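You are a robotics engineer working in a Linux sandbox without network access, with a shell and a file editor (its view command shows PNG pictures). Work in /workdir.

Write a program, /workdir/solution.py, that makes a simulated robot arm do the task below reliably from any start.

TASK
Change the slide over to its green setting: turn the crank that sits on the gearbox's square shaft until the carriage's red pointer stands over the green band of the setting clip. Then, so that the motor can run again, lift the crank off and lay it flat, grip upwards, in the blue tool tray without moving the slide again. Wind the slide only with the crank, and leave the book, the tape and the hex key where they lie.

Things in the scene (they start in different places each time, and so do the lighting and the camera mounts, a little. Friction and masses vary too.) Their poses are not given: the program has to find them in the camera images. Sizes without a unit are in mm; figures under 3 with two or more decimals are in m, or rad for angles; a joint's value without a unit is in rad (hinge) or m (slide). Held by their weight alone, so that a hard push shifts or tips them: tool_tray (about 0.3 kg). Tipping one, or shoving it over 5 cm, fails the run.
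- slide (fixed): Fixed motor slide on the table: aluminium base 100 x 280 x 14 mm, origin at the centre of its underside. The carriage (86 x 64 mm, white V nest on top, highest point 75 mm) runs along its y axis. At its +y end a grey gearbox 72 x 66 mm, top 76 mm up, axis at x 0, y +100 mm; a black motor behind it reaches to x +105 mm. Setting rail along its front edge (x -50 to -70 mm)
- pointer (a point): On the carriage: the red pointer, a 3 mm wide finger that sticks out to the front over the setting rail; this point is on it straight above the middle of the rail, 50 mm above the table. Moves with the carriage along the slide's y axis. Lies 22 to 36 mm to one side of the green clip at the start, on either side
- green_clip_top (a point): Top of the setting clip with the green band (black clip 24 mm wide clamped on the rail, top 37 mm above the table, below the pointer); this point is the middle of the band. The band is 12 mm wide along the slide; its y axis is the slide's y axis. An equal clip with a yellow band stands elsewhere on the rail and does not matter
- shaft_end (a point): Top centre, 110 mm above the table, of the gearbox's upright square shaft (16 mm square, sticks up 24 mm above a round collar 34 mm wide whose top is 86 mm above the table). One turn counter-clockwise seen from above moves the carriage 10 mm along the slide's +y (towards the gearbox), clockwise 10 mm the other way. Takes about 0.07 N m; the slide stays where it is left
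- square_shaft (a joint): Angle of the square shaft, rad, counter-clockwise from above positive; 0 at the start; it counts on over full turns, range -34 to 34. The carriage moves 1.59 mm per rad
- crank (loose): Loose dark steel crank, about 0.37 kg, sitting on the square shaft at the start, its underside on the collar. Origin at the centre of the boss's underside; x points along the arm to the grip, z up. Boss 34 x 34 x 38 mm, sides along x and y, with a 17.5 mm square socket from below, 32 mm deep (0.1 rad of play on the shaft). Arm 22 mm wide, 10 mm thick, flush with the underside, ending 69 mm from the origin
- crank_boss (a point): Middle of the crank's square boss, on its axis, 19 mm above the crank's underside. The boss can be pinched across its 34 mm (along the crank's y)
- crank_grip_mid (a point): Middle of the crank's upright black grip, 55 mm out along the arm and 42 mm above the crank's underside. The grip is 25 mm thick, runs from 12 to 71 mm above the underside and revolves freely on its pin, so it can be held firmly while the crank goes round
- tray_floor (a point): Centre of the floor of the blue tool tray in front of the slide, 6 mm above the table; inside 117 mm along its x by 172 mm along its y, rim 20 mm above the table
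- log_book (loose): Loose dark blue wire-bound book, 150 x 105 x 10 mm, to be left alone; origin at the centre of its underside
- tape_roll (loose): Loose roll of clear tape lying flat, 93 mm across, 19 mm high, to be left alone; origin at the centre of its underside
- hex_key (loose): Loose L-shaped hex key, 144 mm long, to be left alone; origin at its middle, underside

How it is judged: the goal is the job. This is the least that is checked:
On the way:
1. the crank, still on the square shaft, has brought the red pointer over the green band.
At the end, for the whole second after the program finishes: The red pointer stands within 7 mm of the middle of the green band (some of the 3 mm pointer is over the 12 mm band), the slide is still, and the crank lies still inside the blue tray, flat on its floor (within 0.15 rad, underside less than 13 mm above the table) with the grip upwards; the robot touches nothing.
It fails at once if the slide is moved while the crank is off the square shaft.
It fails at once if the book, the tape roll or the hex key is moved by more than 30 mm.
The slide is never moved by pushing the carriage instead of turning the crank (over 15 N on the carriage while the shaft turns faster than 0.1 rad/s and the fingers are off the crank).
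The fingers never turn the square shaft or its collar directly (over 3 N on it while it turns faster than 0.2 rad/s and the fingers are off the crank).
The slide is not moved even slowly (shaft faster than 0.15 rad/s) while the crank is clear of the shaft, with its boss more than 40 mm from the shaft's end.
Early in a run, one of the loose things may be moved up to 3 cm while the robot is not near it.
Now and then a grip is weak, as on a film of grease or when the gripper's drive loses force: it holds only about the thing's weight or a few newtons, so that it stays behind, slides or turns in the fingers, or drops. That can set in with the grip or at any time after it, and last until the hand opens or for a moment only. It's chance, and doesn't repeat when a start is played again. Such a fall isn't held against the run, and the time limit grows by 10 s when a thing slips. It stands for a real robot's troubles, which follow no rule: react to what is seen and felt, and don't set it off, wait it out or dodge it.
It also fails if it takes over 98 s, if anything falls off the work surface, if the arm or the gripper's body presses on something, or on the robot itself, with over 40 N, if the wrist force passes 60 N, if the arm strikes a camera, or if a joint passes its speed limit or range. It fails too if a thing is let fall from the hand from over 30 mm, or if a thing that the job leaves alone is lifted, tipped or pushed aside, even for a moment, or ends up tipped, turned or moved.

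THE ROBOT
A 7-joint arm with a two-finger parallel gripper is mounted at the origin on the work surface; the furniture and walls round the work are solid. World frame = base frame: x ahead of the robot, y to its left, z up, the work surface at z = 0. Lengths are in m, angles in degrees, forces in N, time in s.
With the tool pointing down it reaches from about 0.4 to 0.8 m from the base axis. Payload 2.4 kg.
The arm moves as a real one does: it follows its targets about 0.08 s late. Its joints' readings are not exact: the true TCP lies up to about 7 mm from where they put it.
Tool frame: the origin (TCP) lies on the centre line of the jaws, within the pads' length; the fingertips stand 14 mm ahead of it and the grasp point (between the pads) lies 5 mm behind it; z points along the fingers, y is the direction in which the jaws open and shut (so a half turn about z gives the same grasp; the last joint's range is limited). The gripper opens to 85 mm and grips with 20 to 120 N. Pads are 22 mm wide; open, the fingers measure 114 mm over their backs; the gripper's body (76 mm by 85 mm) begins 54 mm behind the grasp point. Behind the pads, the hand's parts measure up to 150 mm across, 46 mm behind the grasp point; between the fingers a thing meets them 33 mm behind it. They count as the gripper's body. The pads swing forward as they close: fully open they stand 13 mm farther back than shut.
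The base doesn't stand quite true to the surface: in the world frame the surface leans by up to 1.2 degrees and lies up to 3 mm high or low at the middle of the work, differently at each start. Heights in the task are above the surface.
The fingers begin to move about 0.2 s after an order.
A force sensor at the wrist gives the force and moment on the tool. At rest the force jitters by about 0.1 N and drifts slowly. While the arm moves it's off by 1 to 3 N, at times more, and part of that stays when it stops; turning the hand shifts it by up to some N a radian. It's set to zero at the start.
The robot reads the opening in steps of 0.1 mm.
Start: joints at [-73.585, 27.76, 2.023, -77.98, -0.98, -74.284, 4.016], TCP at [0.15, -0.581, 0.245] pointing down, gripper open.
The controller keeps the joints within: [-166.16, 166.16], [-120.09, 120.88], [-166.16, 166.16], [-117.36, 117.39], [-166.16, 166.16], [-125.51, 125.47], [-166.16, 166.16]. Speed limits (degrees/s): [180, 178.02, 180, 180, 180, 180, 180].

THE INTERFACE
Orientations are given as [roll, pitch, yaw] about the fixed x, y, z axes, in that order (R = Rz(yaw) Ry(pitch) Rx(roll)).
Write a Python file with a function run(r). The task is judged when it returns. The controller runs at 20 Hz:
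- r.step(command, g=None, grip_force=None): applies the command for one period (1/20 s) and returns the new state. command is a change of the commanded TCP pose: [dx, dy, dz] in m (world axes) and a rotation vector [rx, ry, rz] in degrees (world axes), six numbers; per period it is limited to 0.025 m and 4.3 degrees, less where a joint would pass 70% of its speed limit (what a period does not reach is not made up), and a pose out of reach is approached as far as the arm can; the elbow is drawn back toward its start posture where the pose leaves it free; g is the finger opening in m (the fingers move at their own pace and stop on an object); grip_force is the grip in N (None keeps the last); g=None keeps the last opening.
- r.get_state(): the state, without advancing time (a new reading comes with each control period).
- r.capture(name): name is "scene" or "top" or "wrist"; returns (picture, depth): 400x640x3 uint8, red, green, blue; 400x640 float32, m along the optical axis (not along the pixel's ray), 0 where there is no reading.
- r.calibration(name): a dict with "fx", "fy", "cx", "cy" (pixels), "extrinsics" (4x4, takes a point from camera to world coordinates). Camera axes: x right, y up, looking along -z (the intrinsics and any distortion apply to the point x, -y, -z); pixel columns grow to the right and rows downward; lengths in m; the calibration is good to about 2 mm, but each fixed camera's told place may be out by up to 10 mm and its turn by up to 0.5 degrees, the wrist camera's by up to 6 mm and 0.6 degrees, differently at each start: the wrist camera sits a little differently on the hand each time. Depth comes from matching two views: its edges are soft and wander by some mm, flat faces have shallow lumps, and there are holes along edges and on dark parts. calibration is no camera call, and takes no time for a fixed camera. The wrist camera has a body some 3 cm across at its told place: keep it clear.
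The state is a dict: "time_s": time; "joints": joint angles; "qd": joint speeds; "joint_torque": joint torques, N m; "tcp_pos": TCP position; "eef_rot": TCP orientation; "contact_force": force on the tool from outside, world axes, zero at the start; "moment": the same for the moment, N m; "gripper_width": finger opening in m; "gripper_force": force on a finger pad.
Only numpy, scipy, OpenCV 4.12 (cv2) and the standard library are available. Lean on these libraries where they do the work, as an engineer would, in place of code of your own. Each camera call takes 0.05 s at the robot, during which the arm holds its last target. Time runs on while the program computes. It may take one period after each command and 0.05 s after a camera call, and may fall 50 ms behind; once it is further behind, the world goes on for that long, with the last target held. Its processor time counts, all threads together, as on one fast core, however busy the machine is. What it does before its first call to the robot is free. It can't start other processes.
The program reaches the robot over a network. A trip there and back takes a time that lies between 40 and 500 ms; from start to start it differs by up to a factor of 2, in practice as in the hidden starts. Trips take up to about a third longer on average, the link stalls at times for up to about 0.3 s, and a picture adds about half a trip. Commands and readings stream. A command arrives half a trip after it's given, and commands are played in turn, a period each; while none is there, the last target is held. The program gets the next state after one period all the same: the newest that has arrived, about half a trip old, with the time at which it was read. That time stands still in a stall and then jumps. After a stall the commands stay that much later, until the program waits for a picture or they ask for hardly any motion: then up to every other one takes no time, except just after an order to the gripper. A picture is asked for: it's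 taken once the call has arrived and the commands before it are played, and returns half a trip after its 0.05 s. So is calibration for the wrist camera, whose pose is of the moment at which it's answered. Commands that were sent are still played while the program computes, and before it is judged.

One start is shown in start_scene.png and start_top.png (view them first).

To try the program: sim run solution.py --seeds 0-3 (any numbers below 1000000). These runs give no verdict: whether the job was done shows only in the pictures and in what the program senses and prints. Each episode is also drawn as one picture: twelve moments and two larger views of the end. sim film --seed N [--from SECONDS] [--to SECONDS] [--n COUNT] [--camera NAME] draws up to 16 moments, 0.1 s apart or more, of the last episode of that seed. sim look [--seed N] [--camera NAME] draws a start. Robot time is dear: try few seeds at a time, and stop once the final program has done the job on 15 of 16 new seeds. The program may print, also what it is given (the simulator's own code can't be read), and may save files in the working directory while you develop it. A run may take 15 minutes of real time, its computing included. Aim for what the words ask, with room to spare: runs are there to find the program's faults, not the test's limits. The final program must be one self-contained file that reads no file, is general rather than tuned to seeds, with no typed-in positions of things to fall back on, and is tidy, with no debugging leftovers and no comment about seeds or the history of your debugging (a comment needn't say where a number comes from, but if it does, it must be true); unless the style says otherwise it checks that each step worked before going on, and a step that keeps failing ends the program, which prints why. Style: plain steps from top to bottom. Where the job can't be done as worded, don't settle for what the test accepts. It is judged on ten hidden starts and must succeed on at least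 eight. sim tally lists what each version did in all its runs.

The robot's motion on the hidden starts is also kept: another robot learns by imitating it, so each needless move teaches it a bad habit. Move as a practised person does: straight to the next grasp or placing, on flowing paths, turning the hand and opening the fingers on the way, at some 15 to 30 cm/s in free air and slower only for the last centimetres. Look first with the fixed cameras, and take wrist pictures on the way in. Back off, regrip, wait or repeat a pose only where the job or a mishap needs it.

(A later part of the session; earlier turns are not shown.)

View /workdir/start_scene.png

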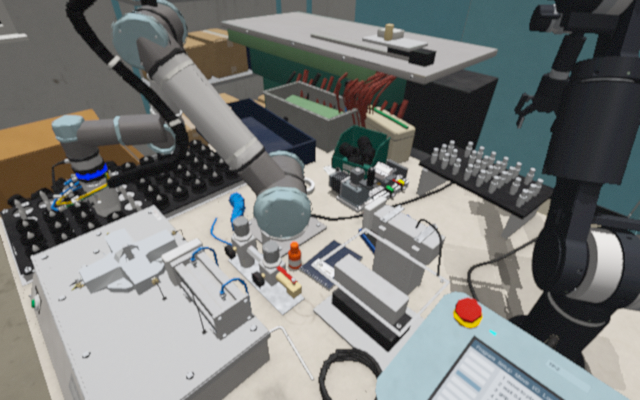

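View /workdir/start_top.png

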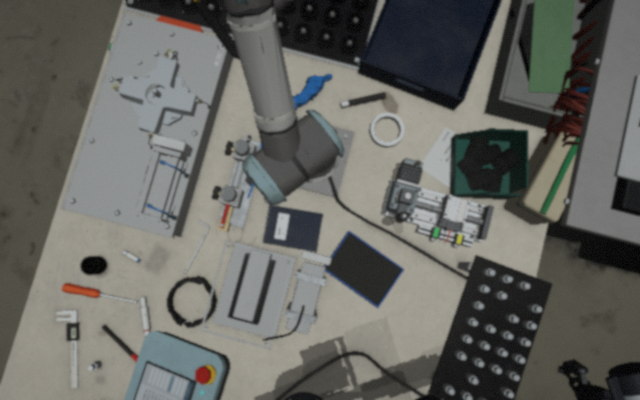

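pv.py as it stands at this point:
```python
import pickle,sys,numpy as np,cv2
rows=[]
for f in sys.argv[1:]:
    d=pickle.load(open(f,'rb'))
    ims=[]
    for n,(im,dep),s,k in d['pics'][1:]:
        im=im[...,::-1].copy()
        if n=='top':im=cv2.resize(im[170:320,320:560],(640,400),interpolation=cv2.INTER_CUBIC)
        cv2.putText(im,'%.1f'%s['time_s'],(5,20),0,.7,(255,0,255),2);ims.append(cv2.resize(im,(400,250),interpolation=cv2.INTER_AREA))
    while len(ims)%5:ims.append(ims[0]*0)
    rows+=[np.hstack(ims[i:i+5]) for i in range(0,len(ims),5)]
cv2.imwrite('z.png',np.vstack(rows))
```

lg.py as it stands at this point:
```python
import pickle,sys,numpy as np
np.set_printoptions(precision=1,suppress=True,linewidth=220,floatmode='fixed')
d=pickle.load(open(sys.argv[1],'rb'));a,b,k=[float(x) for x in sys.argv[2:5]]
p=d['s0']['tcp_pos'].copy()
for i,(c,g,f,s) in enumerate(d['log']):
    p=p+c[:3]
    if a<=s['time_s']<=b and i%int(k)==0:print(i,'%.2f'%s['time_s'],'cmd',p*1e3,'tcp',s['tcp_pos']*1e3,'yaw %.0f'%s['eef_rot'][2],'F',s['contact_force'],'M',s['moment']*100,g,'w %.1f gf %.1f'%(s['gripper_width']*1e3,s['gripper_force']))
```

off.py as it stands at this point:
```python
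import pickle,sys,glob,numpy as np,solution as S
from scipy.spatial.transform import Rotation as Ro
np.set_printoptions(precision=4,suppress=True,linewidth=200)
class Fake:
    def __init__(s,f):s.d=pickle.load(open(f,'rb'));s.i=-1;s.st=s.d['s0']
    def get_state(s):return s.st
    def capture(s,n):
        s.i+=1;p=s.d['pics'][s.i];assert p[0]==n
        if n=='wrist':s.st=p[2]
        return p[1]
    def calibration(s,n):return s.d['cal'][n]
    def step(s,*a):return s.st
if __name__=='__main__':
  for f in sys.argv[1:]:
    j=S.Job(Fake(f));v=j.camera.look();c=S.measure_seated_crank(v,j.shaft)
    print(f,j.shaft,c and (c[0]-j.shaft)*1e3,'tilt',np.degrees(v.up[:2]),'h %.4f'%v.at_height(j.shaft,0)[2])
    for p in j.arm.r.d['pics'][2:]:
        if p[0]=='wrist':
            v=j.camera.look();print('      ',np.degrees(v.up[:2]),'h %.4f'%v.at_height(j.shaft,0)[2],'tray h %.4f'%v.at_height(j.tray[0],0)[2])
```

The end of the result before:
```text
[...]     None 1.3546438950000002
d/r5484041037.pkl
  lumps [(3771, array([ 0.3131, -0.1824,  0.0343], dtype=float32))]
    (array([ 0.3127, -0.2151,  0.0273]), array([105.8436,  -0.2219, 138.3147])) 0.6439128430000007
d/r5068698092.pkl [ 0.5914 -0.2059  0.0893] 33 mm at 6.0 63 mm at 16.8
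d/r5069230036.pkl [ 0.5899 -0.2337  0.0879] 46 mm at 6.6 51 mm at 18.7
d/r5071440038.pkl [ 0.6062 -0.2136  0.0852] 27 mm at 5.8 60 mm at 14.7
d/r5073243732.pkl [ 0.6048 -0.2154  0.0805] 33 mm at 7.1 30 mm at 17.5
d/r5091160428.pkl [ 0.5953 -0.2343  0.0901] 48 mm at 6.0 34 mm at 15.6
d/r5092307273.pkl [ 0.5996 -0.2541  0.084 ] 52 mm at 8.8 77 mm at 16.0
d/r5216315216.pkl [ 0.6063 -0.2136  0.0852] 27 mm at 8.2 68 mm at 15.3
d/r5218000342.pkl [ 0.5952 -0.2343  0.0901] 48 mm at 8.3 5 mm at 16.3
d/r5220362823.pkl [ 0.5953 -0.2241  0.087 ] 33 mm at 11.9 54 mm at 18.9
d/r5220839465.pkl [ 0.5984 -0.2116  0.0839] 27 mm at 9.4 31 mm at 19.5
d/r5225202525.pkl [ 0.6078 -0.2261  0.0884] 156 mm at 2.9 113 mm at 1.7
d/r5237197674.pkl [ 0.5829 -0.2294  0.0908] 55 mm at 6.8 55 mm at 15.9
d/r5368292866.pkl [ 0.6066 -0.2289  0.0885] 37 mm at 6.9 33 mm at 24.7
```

```bash
cd /workdir; cat > mk.sh <<'E'
(cat solution.py harness.txt; echo "PLANS=[$2]"; cat inj.txt) > $1
E
sh mk.sh i2.py "('lift',13)"; sh mk.sh i3.py "('carry',.05)";  sh mk.sh i4.py "('carry',.09)"
sim run i2.py --seeds 22;  sim run i3.py --seeds 23,25;  sim run i4.py --seeds 24,26
```

```text
seed 22: ran (22.62 s, 0.19 s of it while the program computed)
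  peaks (forces smoothed over 0.04 s; joint_speed as a share of its limit): {'wrist_N': 8.62, 'joint_speed': 0.4}
  printed:
    The pointer has 36.1 mm to go
    The pointer has 2.5 mm to go (2.6 mm by the count of turns)
      . measure_held_crank ([2.3, -0.0, 22.1], [179.9, -0.6, -180.0])
      . lies_in_tray (([-26.9, 2.2, 1.0], [-0.4, 0.6, -3.6]), True)
    Done: the slide is at its green setting and the crank lies in the tray
    d/r5735796653.pkl
seed 22 drawn, picture: /workdir/pics/film_31_22.png
1 run
seed 23: ran (22.0 s, 0.23 s of it while the program computed)
  peaks (forces smoothed over 0.04 s; joint_speed as a share of its limit): {'wrist_N': 10.3, 'joint_speed': 0.38}
  printed:
    The pointer has -29.2 mm to go
    The pointer has -10.8 mm to go (-10.7 mm by the count of turns)
      . measure_held_crank ([6.6, -0.5, 23.9], [180.0, -0.2, 180.0])
      . lies_in_tray (([-25.7, 1.8, 0.4], [-0.3, 0.5, 2.8]), True)
    Done: the slide is at its green setting and the crank lies in the tray
    d/r5772405532.pkl
seed 25: ran (20.84 s, 0.17 s of it while the program computed)
  peaks (forces smoothed over 0.04 s; joint_speed as a share of its limit): {'wrist_N': 6.97, 'joint_speed': 0.32}
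  printed:
    The pointer has -32.7 mm to go
    The pointer has -4.2 mm to go (-4.3 mm by the count of turns)
      . measure_held_crank ([5.9, 0.3, 22.9], [180.0, -0.7, -180.0])
      . lies_in_tray (([-26.7, 0.2, 0.1], [0.3, 0.5, 4.0]), True)
    Done: the slide is at its green setting and the crank lies in the tray
    d/r5772836688.pkl
seed 23 drawn, picture: /workdir/pics/film_33_23.png
seed 25 drawn, picture: /workdir/pics/film_33_25.png
2 run
seed 24: ran (19.13 s, 0.21 s of it while the program computed)
  peaks (forces smoothed over 0.04 s; joint_speed as a share of its limit): {'wrist_N': 7.85, 'joint_speed': 0.41}
  printed:
    The pointer has -23.7 mm to go
    The pointer has -5.8 mm to go (-5.5 mm by the count of turns)
      . measure_held_crank ([4.5, 0.8, 23.6], [-180.0, -0.5, -180.0])
      . lies_in_tray (([-26.1, 0.7, 0.6], [0.1, 0.4, 3.2]), True)
    Done: the slide is at its green setting and the crank lies in the tray
    d/r5806068761.pkl
seed 26: ran (21.72 s, 0.21 s of it while the program computed)
  peaks (forces smoothed over 0.04 s; joint_speed as a share of its limit): {'wrist_N': 8.8, 'joint_speed': 0.39}
  printed:
    The pointer has 30.1 mm to go
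    The pointer has 0.7 mm to go (0.5 mm by the count of turns)
      . measure_held_crank ([5.4, -0.2, 22.0], [180.0, -0.2, -180.0])
      . lies_in_tray (([-25.6, -1.3, 0.1], [-0.3, 0.4, -1.2]), True)
    Done: the slide is at its green setting and the crank lies in the tray
    d/r5811063927.pkl
seed 24 drawn, picture: /workdir/pics/film_35_24.png
seed 26 drawn, picture: /workdir/pics/film_35_26.png
2 run
```

```bash
cd /workdir; sed -i "s/else 80)/else 30)/" inj.txt
python3 - <<'E'
s=open('inj.txt').read()
s=s.replace("    if s.at is None and g==0","""    if kind=='deep':
        if len(s.pics)==4 and s.k<6: s.k+=1; c=np.array(c); c[2]-=val/6
        return c,g,f
    if s.at is None and g==0""")
open('inj.txt','w').write(s)
E
sh mk.sh i1.py "('deep',.007)"; sh mk.sh i2.py "('lift',13)"; sh mk.sh i3.py "('carry',.05)";  sh mk.sh i4.py "('carry',.09)"
sim run i1.py --seeds 27; sim run i2.py --seeds 22;  sim run i3.py --seeds 23,25;  sim run i4.py --seeds 24,26
```

```text
seed 27: ran (18.63 s, 0.14 s of it while the program computed)
  peaks (forces smoothed over 0.04 s; joint_speed as a share of its limit): {'wrist_N': 58.78, 'joint_speed': 0.27}
  printed:
    The pointer has -22.2 mm to go
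    The pointer has -3.7 mm to go (-3.6 mm by the count of turns)
      . measure_held_crank ([4.6, 0.2, 21.5], [180.0, 0.0, -179.9])
      . lies_in_tray (([-26.2, -0.8, 0.7], [-0.2, 0.5, 1.0]), True)
    Done: the slide is at its green setting and the crank lies in the tray
    d/r5856650333.pkl
seed 27 drawn, picture: /workdir/pics/film_36_27.png
1 run
seed 22: ran (29.01 s, 0.07 s of it while the program computed)
  peaks (forces smoothed over 0.04 s; joint_speed as a share of its limit): {'wrist_N': 7.03, 'joint_speed': 0.43}
  printed:
    The pointer has 36.2 mm to go
    The pointer has 2.4 mm to go (2.6 mm by the count of turns)
      . INJECT ('lift', 13) 15.5417
    The crank did not arrive flat in the tray
      . lies_in_tray (([41.6, -194.4, 77.9], [0.2, 0.5, -21.9]), False)
      . measure_held_crank ([4.5, 0.3, 20.6], [180.0, -0.3, -180.0])
      . lies_in_tray (([-26.7, 2.1, 0.7], [-0.2, 0.5, -4.0]), True)
    Done: the slide is at its green setting and the crank lies in the tray
    d/r5898513701.pkl
seed 22 drawn, picture: /workdir/pics/film_37_22.png
1 run
seed 23: ran (22.28 s, 1.35 s of it while the program computed)
  peaks (forces smoothed over 0.04 s; joint_speed as a share of its limit): {'wrist_N': 10.04, 'joint_speed': 0.38}
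  printed:
    The pointer has -29.1 mm to go
    The pointer has -10.9 mm to go (-10.7 mm by the count of turns)
      . INJECT ('carry', 0.05) 15.4
    The crank did not arrive flat in the tray
      . search_loose_crank None
      . search_loose_crank ([514.1, -205.2, 9.7], [-0.4, -23.5, 162.5])
      . lies_in_tray (([34.3, -92.5, -0.1], [-0.7, -23.3, 111.9]), False)
    Stopped: there is no room for the hand round the fallen crank
    d/r5934903836.pkl
seed 25: stopped at 21.77 s: the force at the wrist passed 60 N (21.77 s, 0.63 s of it while the program computed)
  peaks (forces smoothed over 0.04 s; joint_speed as a share of its limit): {'wrist_N': 60.4, 'joint_speed': 0.43}
  printed:
    The pointer has -32.6 mm to go
    The pointer has -4.3 mm to go (-4.3 mm by the count of turns)
      . INJECT ('carry', 0.05) 15.6583
    The crank did not arrive flat in the tray
      . search_loose_crank ([352.1, -210.2, 38.0], [107.8, -0.1, 138.9])
      . lies_in_tray (([-80.2, 42.1, 27.7], [107.4, 0.6, 84.5]), False)
    The crank did not arrive flat in the tray
seed 23 drawn, picture: /workdir/pics/film_39_23.png
seed 25 drawn, picture: /workdir/pics/film_39_25.png
2 run
seed 24: ran (19.37 s, 0.77 s of it while the program computed)
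  peaks (forces smoothed over 0.04 s; joint_speed as a share of its limit): {'wrist_N': 7.82, 'joint_speed': 0.42}
  printed:
    The pointer has -23.7 mm to go
    The pointer has -5.7 mm to go (-5.5 mm by the count of turns)
      . INJECT ('carry', 0.09) 13.9167
    The crank did not arrive flat in the tray
      . search_loose_crank ([416.9, -201.8, 1.8], [-0.7, -0.8, 63.9])
      . lies_in_tray (([3.5, -22.8, -0.0], [-0.7, 0.8, 7.1]), True)
    Done: the slide is at its green setting and the crank lies in the tray
    d/r5972690912.pkl
seed 26: ran (39.42 s, 3.71 s of it while the program computed)
  peaks (forces smoothed over 0.04 s; joint_speed as a share of its limit): {'wrist_N': 8.8, 'joint_speed': 0.74}
  printed:
    The pointer has 30.1 mm to go
    The pointer has 7.3 mm to go (7.4 mm by the count of turns)
      . INJECT ('carry', 0.09) 16.2667
    The crank did not arrive flat in the tray
      . search_loose_crank ([455.4, -190.6, 22.0], [-90.1, -0.5, 93.2])
      . lies_in_tray (([-22.9, -42.5, 17.2], [-90.6, -0.2, 41.6]), False)
    The crank did not arrive flat in the tray
      . search_loose_crank ([456.4, -188.8, 21.6], [-90.1, -0.6, 93.3])
      . lies_in_tray (([-23.2, -42.2, 17.1], [-90.4, -0.2, 41.4]), False)
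    The crank did not arrive flat in the tray
      . search_loose_crank ([456.2, -188.6, 21.4], [-90.4, -0.6, 93.7])
      . lies_in_tray (([-23.3, -42.8, 17.3], [-90.8, -0.2, 41.9]), False)
    The crank did not arrive flat in the tray
      . search_loose_crank ([455.3, -189.5, 21.9], [-90.7, -0.7, 92.7])
      . lies_in_tray (([-24.3, -42.2, 17.2], [-91.0, -0.4, 40.9]), False)
    Stopped: the crank slipped or was missed 4 times
    d/r5996991471.pkl
seed 24 drawn, picture: /workdir/pics/film_41_24.png
seed 26 drawn, picture: /workdir/pics/film_41_26.png
2 run
```

```bash
cd /workdir; python3 pv.py d/r5934903836.pkl d/r5996991471.pkl; python3 lg.py d/r5996991471.pkl 19 23.5 2; python3 lg.py d/r5856650333.pkl 15 16.5 1; sim film --seed 25 --from 18 --to 21.8 --n 12;  sim film --seed 26 --from 19 --to 23 --n 12 --camera wrist; ls -t d | head -5
```

View /workdir/z.png

View /workdir/pics/film_39_25.png

```text
360 19.05 cmd [ 469.8 -200.2  259.3] tcp [ 454.8 -195.3  249.3] yaw -70 F [ 0.3  0.0 -0.1] M [-0.7 -0.4  1.9] 0.056 w 56.0 gf 0.0
362 19.16 cmd [ 474.9 -201.9  262.3] tcp [ 458.5 -196.6  253.2] yaw -62 F [ 0.3  0.2 -0.1] M [0.0 1.5 1.0] 0.056 w 56.0 gf 0.0
364 19.24 cmd [ 479.3 -203.5  264.8] tcp [ 461.8 -197.8  256.3] yaw -56 F [ 0.2 -0.3 -0.2] M [-1.0 -0.5 -0.7] 0.056 w 56.0 gf 0.0
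366 19.35 cmd [ 480.1 -203.8  265.3] tcp [ 466.4 -199.4  259.5] yaw -48 F [ 0.0 -0.0 -0.8] M [-0.4 -0.5 -0.0] 0.056 w 56.0 gf 0.0
368 19.45 cmd [ 480.1 -203.8  265.3] tcp [ 470.6 -200.9  262.0] yaw -40 F [-0.7 -0.1 -1.1] M [ 0.2 -0.6  0.7] 0.056 w 56.0 gf 0.0
370 21.48 cmd [ 479.0 -203.2  264.5] tcp [ 480.1 -204.2  265.6] yaw -32 F [-0.0  0.1 -0.0] M [ 0.4  0.1 -2.1] 0.045 w 56.0 gf 0.0
372 21.58 cmd [ 474.8 -200.9  261.6] tcp [ 480.1 -204.2  265.6] yaw -32 F [ 0.1 -0.0 -0.1] M [-0.8 -0.7 -0.0] 0.045 w 56.0 gf 0.0
374 21.68 cmd [ 465.9 -196.1  255.4] tcp [ 479.9 -203.9  265.4] yaw -32 F [0.4 0.0 0.2] M [-1.2 -1.2  0.9] 0.045 w 56.0 gf 0.0
376 21.77 cmd [ 452.6 -188.8  246.1] tcp [ 477.4 -202.5  262.7] yaw -32 F [ 0.9 -0.5  0.2] M [-0.2 -3.6 -0.1] 0.045 w 51.3 gf 0.0
378 21.89 cmd [ 434.8 -179.2  233.7] tcp [ 468.1 -197.4  255.7] yaw -31 F [0.5 0.2 0.6] M [-1.3 -3.1  0.6] 0.045 w 45.0 gf 0.0
380 21.99 cmd [ 414.2 -168.0  219.4] tcp [ 455.8 -190.5  246.6] yaw -29 F [0.9 0.5 1.2] M [-1.4  0.2  0.3] 0.045 w 45.0 gf 0.0
382 22.07 cmd [ 393.4 -156.6  204.8] tcp [ 443.6 -183.6  237.8] yaw -26 F [ 0.8 -0.3  0.6] M [-0.1 -2.0 -0.6] 0.045 w 45.0 gf 0.0
384 22.18 cmd [ 375.0 -146.7  188.9] tcp [ 420.9 -171.3  223.1] yaw -21 F [-0.2  1.2  0.2] M [ 0.6  8.6 -1.5] 0.045 w 45.0 gf 0.0
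386 22.28 cmd [ 365.6 -141.6  167.1] tcp [ 399.1 -156.2  209.4] yaw -17 F [-2.3  2.3 -0.4] M [16.9 25.9  3.4] 0.045 w 45.0 gf 0.0
388 22.38 cmd [ 364.6 -141.0  140.2] tcp [ 390.9 -153.5  203.5] yaw -15 F [-0.1  0.2  1.2] M [-1.7 17.0  0.3] 0.045 w 45.0 gf 0.0
390 22.49 cmd [ 364.8 -141.0  112.5] tcp [ 387.1 -148.5  191.3] yaw -13 F [-0.3 -0.1  1.9] M [-0.1 18.1 -1.2] 0.045 w 45.0 gf 0.0
392 22.58 cmd [ 369.0 -140.7   87.6] tcp [ 384.9 -145.2  176.8] yaw -11 F [-0.5  0.1 -0.5] M [-0.8 22.8 -0.6] 0.045 w 45.0 gf 0.0
394 22.68 cmd [ 375.9 -140.2   69.3] tcp [ 384.1 -143.4  160.1] yaw -9 F [-0.9  0.4  0.1] M [-1.4 22.8 -0.4] 0.045 w 45.0 gf 0.0
396 22.77 cmd [ 382.1 -139.8   57.2] tcp [ 386.4 -144.1  140.6] yaw -9 F [-0.8 -0.2  0.2] M [-1.9 23.4 -0.3] 0.045 w 45.0 gf 0.0
398 22.89 cmd [ 385.8 -139.6   50.3] tcp [ 392.2 -144.5  115.2] yaw -9 F [-0.4 -0.3 -0.9] M [-2.8 24.4 -0.6] 0.045 w 45.0 gf 0.0
400 22.99 cmd [ 387.8 -139.4   46.5] tcp [ 398.3 -142.7  101.7] yaw -9 F [ 0.5 -0.0 -0.4] M [ 0.1 18.5 -0.4] 0.045 w 45.0 gf 0.0
402 23.08 cmd [ 389.7 -139.3   43.0] tcp [ 401.7 -142.0   95.0] yaw -9 F [ 0.2  0.1 -0.5] M [-1.1 23.2  1.0] 0.045 w 45.0 gf 0.0
404 23.16 cmd [ 391.6 -139.2   39.5] tcp [ 403.5 -142.3   92.2] yaw -9 F [ 0.2  0.3 -0.1] M [-0.8 21.4 -0.3] 0.045 w 45.0 gf 0.0
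406 23.29 cmd [ 393.5 -139.1   36.0] tcp [ 406.9 -142.5   88.2] yaw -9 F [0.2 0.1 0.1] M [-1.8 21.0  1.1] 0.045 w 45.0 gf 0.0
408 23.39 cmd [ 395.3 -138.9   32.4] tcp [ 409.0 -142.2   84.5] yaw -9 F [0.6 0.2 0.1] M [-0.7 21.3  0.4] 0.045 w 45.0 gf 0.0
410 23.48 cmd [ 397.0 -138.8   29.4] tcp [ 410.6 -142.1   81.3] yaw -9 F [0.1 0.2 0.1] M [-1.8 21.5 -2.1] 0.045 w 45.0 gf 0.0
279 15.03 cmd [ 406.7 -185.9   66.0] tcp [ 407.5 -177.5   85.6] yaw -124 F [-0.2 -0.4 -3.4] M [ 2.5  3.5 -0.7] 0.0 w 33.5 gf 38.0
280 15.07 cmd [ 406.5 -189.4   58.4] tcp [ 407.3 -179.7   80.1] yaw -124 F [-0.9  0.1 -3.7] M [0.6 4.3 0.3] 0.0 w 33.5 gf 38.0
281 15.12 cmd [ 406.4 -192.2   50.7] tcp [ 407.1 -181.9   74.6] yaw -123 F [-0.6  0.2 -3.9] M [2.8 2.1 0.3] 0.0 w 33.5 gf 38.0
282 15.18 cmd [ 406.4 -193.9   43.9] tcp [ 406.7 -185.7   66.3] yaw -123 F [-0.9 -0.2 -3.6] M [1.7 2.1 2.2] 0.0 w 33.5 gf 38.0
283 15.21 cmd [ 406.4 -194.7   38.3] tcp [ 406.6 -188.1   61.2] yaw -123 F [ 0.1 -0.4 -4.1] M [-4.7  4.5 -1.8] 0.0 w 33.5 gf 38.0
284 15.28 cmd [ 406.4 -194.9   34.0] tcp [ 406.2 -192.3   50.9] yaw -122 F [-0.1 -0.3 -4.0] M [-8.5  1.9 -0.4] 0.0 w 33.5 gf 38.0
285 15.32 cmd [ 406.4 -194.9   31.0] tcp [ 405.8 -194.4   43.8] yaw -122 F [-0.5 -1.1 -4.3] M [-10.1   2.8   1.1] 0.0 w 33.5 gf 38.0
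286 15.38 cmd [ 406.4 -194.8   28.8] tcp [ 405.4 -195.4   37.7] yaw -122 F [-0.4 -1.1 -4.7] M [-9.5  4.6 -0.2] 0.0 w 33.5 gf 38.0
287 15.43 cmd [ 406.4 -194.8   26.9] tcp [ 405.1 -195.5   33.2] yaw -122 F [ 0.0 -0.2 -4.7] M [-7.2  5.4  1.3] 0.0 w 33.5 gf 38.0
288 15.47 cmd [ 406.5 -194.8   25.0] tcp [ 405.2 -195.2   30.1] yaw -122 F [-0.4 -0.2 -5.2] M [-5.1  3.7  0.3] 0.0 w 33.5 gf 38.0
289 15.53 cmd [ 406.5 -194.8   23.1] tcp [ 405.5 -195.0   28.2] yaw -122 F [-0.7 -0.1 -4.6] M [-4.0  4.6 -0.8] 0.0 w 33.5 gf 38.0
290 15.56 cmd [ 406.5 -194.7   21.2] tcp [ 405.9 -194.9   27.2] yaw -122 F [-0.4 -0.1 -4.8] M [-4.1  3.1  0.1] 0.0 w 33.5 gf 38.0
291 15.62 cmd [ 406.5 -194.7   19.6] tcp [ 406.6 -194.8   25.3] yaw -122 F [-0.6  0.6  1.6] M [10.0  6.8 -2.1] 0.0 w 33.5 gf 38.9
292 15.68 cmd [ 406.5 -194.7   18.9] tcp [ 406.6 -194.8   24.1] yaw -122 F [-3.8  1.7  9.5] M [32.7 50.4  0.0] 0.0 w 33.5 gf 41.4
293 15.72 cmd [ 406.5 -194.7   18.9] tcp [ 406.8 -194.9   22.7] yaw -122 F [-3.1  1.4  9.8] M [25.4 45.7  3.8] 0.046 w 33.5 gf 43.5
294 15.78 cmd [ 406.5 -194.7   18.9] tcp [ 406.8 -195.0   22.4] yaw -122 F [-9.6  8.3 59.1] M [163.9 131.4   6.8] 0.046 w 33.5 gf 50.2
295 15.82 cmd [ 406.5 -194.7   18.9] tcp [ 406.8 -195.0   22.4] yaw -122 F [-10.8   8.0  58.1] M [156.8 155.8   5.3] 0.046 w 33.5 gf 50.1
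296 15.87 cmd [ 406.5 -194.7   18.9] tcp [ 406.8 -195.0   22.4] yaw -122 F [-11.0   7.6  58.3] M [150.1 159.0   4.5] 0.046 w 33.5 gf 50.1
297 15.93 cmd [ 406.5 -194.7   18.9] tcp [ 406.8 -195.0   22.4] yaw -122 F [-10.7   7.3  54.8] M [141.3 154.4   4.4] 0.046 w 33.5 gf 49.8
298 15.97 cmd [ 406.5 -194.7   18.9] tcp [ 407.0 -195.0   22.1] yaw -122 F [-0.9 -0.3  0.6] M [-4.4  5.2  2.1] 0.046 w 34.9 gf 0.0
299 16.02 cmd [ 406.5 -194.7   18.9] tcp [ 408.1 -195.3   21.0] yaw -122 F [ 0.2 -0.2 -0.5] M [-2.9 -2.2  1.7] 0.046 w 41.8 gf 0.0
300 16.07 cmd [ 406.5 -194.7   19.0] tcp [ 407.8 -195.0   20.2] yaw -122 F [-0.9  0.1 -0.3] M [ 1.2  4.6 -0.3] 0.046 w 45.9 gf 0.0
301 16.12 cmd [ 406.5 -194.7   19.9] tcp [ 407.5 -194.9   19.8] yaw -122 F [-0.8 -0.4 -0.3] M [-1.9  3.3 -0.8] 0.046 w 46.0 gf 0.0
302 16.18 cmd [ 406.5 -194.8   22.1] tcp [ 407.3 -194.9   19.5] yaw -122 F [-0.6 -0.4 -0.1] M [-3.6  2.6  0.6] 0.046 w 46.0 gf 0.0
303 16.21 cmd [ 406.5 -194.8   25.6] tcp [ 407.2 -194.9   19.5] yaw -122 F [-0.7 -0.4 -0.1] M [-1.6  3.4  0.1] 0.046 w 46.0 gf 0.0
304 16.27 cmd [ 406.5 -194.9   30.6] tcp [ 406.7 -194.6   19.7] yaw -122 F [-0.4 -0.7 -0.5] M [-2.6  3.2  0.8] 0.046 w 46.0 gf 0.0
305 16.32 cmd [ 406.5 -195.0   37.0] tcp [ 406.0 -194.1   20.6] yaw -122 F [-0.6 -0.6 -0.7] M [-2.8  2.8 -0.6] 0.046 w 46.0 gf 0.0
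306 16.38 cmd [ 406.5 -195.1   44.8] tcp [ 405.0 -193.3   23.7] yaw -122 F [-0.4 -0.0 -0.5] M [-1.8  2.4 -0.8] 0.046 w 46.0 gf 0.0
307 16.43 cmd [ 406.5 -195.2   54.0] tcp [ 404.5 -193.4   28.5] yaw -122 F [-0.4  0.1 -0.8] M [-1.3  4.7  0.8] 0.046 w 46.0 gf 0.0
308 16.47 cmd [ 406.4 -195.3   63.7] tcp [ 404.6 -193.9   34.0] yaw -122 F [-1.3  0.1 -0.5] M [-2.5  3.9  0.2] 0.046 w 46.0 gf 0.0
picture: /workdir/pics/part_0_25.png
picture: /workdir/pics/part_1_26.png
r5996991471.pkl
r5972690912.pkl
r5934903836.pkl
r5898513701.pkl
r5856650333.pkl
```

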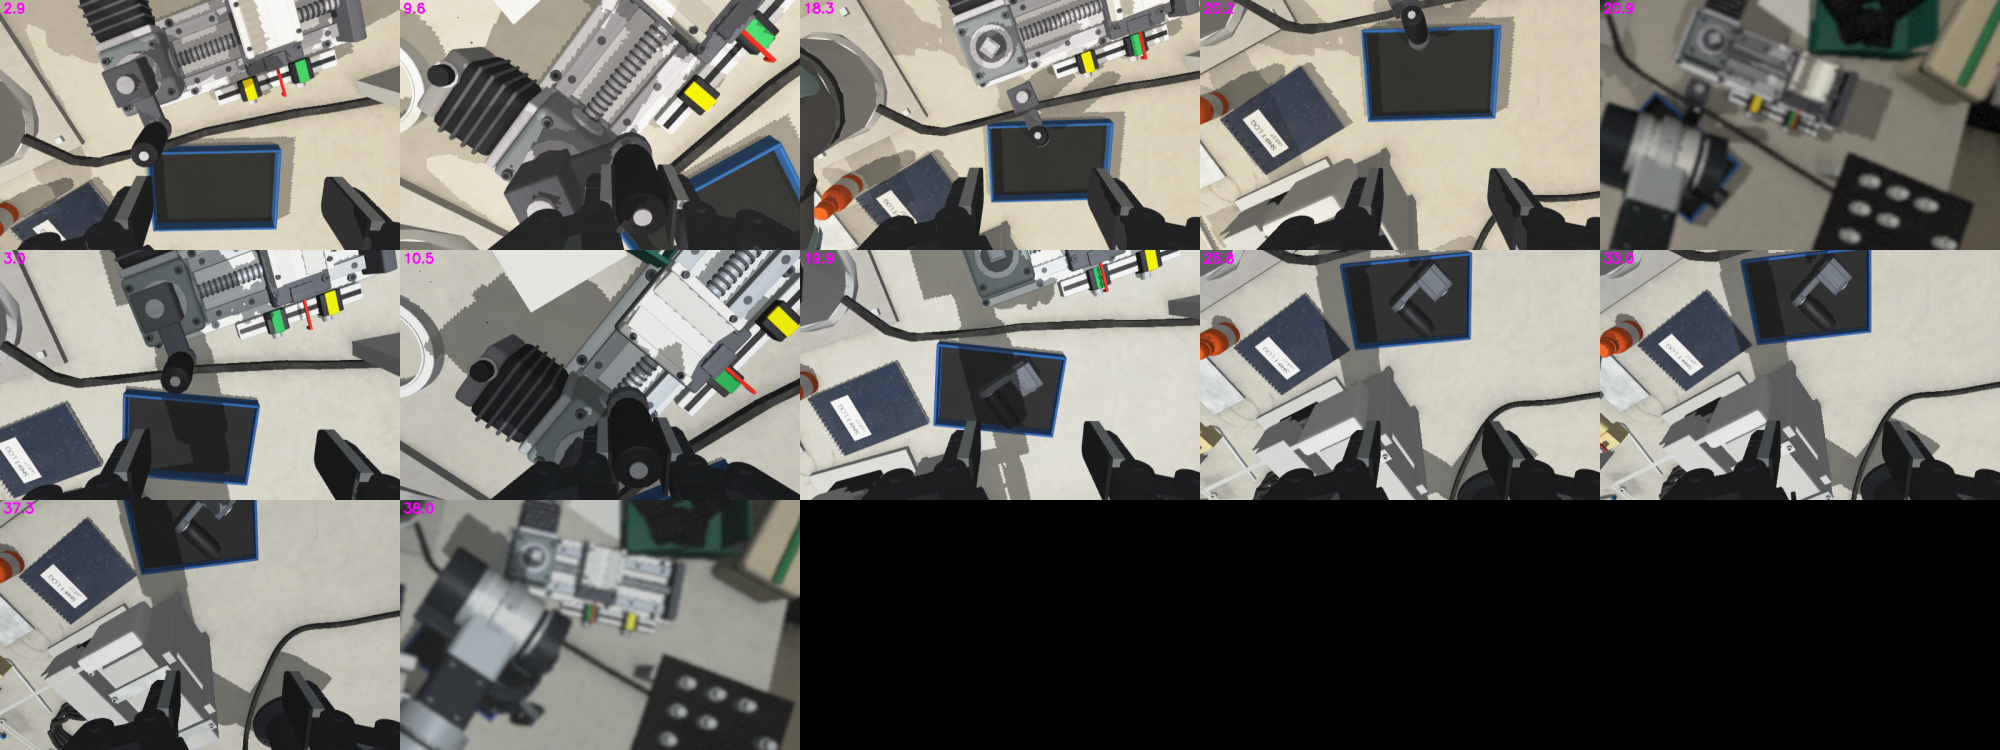

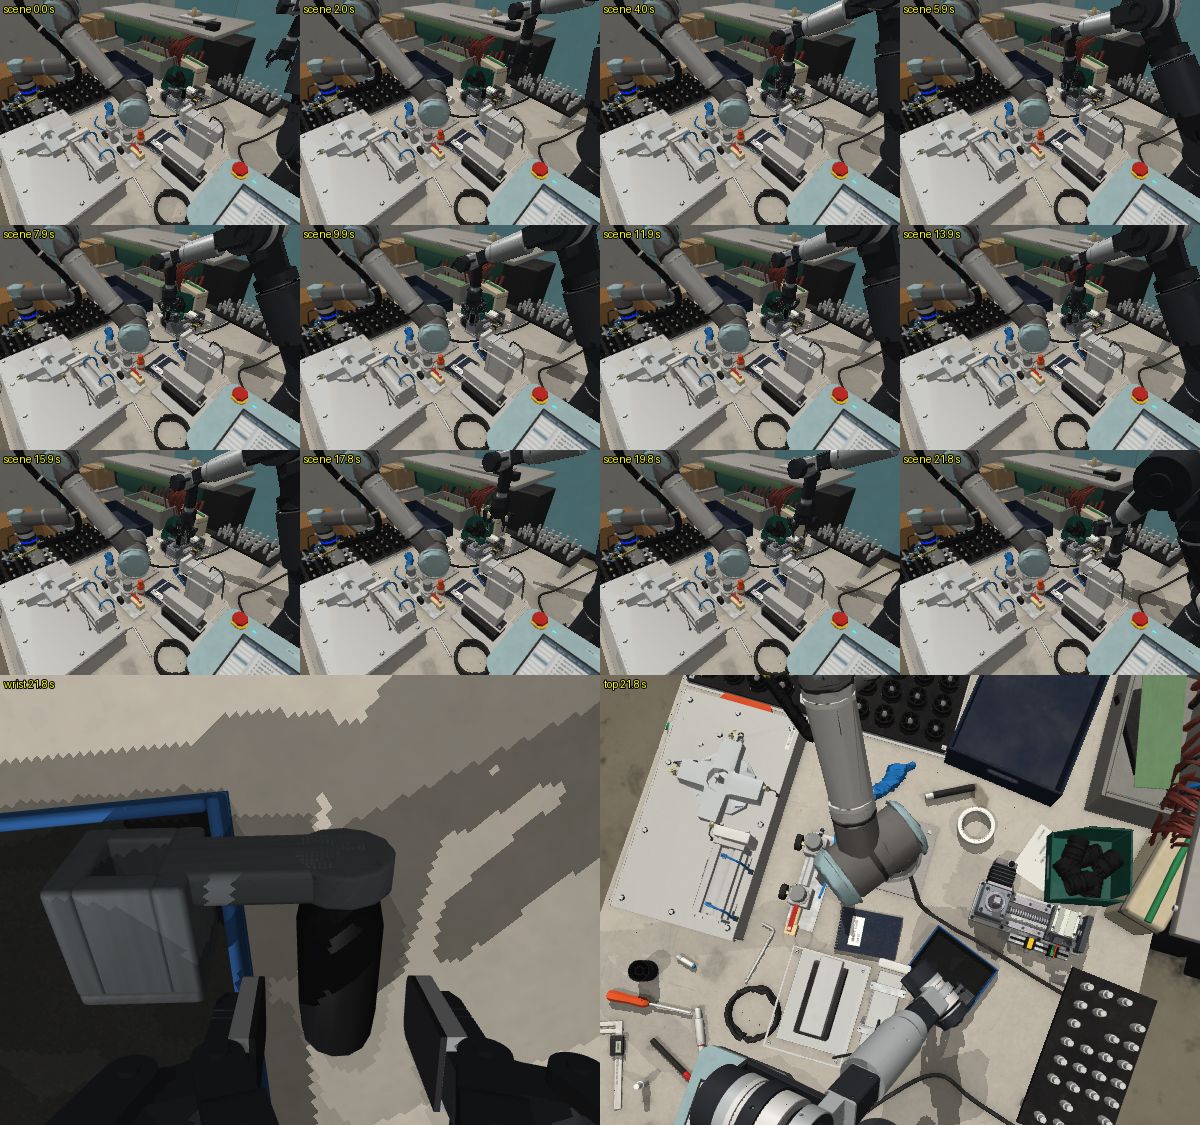

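```bash
cd /workdir; cat > t5.py <<'E'
from off import *
from scipy.optimize import least_squares
P=[];Z=[];J=[]
for f in glob.glob('d/r5*.pkl'):
    for l in pickle.load(open(f,'rb'))['log'][::4]:
        p,R=S.tcp_pose(l[3]);P.append(p);Z.append(R.apply([0,0,1]));J.append(l[3]['joints'])
P,Z,J=map(np.array,(P,Z,J))
def res(x):
    d=np.linalg.norm(P-x[0]*Z-[0,0,x[1]],axis=1);return d-np.sqrt(abs(x[2]+x[3]*np.cos(np.radians(J[:,3]))))
o=least_squares(res,[.4,.35,.35,.3]);print(o.x,res(o.x).std(),abs(res(o.x)).max())
d=np.linalg.norm(P-o.x[0]*Z-[0,0,o.x[1]],axis=1)
for a in(-117,-116,-114,-110):m=abs(J[:,3]-a)<.5;print(a,np.percentile(d[m],[0,50,100]),J[m,2].min(),J[m,2].max())
print(J.min(0),J.max(0))
E
python3 t5.py; cat > t6.py <<'E'
from off import *
j=S.Job(Fake('d/r5934903836.pkl'));j.look_from_above=lambda p,h:setattr(j,'view',j.camera.look());j.survey_slide();j.camera.look()
v=j.camera.look();print([(len(l),l.mean(0)) for l in S.new_dark_lumps(v,j.scene)])
o=S.fit_crank
def fc(p,g,f):
    r=o(p,g,f)
    if len(p)>400:print(r[0][0],r[0][1].as_euler('xyz',degrees=True),r[1])
    return r
S.fit_crank=fc;S.search_loose_crank(v,j.scene)
E
python3 t6.py
```

```text
[0.0885 0.0776 0.3522 0.3784] 0.01026716789994289 0.08648562695573137
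-117 [0.4128 0.4209 0.4515] -56.11925880165023 -2.2819102091750643
-116 [0.4217 0.4392 0.4515] -51.539638657742856 1.9005629502295223
-114 [0.4236 0.4466 0.4649] -21.44882781709298 7.928502753061844
-110 [0.449  0.4587 0.4991] -64.76941300897866 9.09699990555036
[ -73.5879    3.3646  -70.5721 -117.201   -10.4211  -93.1399  -87.0729] [ 39.9105  47.3427  15.9117 -61.477   60.6289 -34.8771 137.1665]
[(2942, array([ 0.5511, -0.2145,  0.073 ], dtype=float32))]
[ 0.6105 -0.2123  0.0765] [-100.1381   13.0763  129.9094] 0.3967391304347826
```

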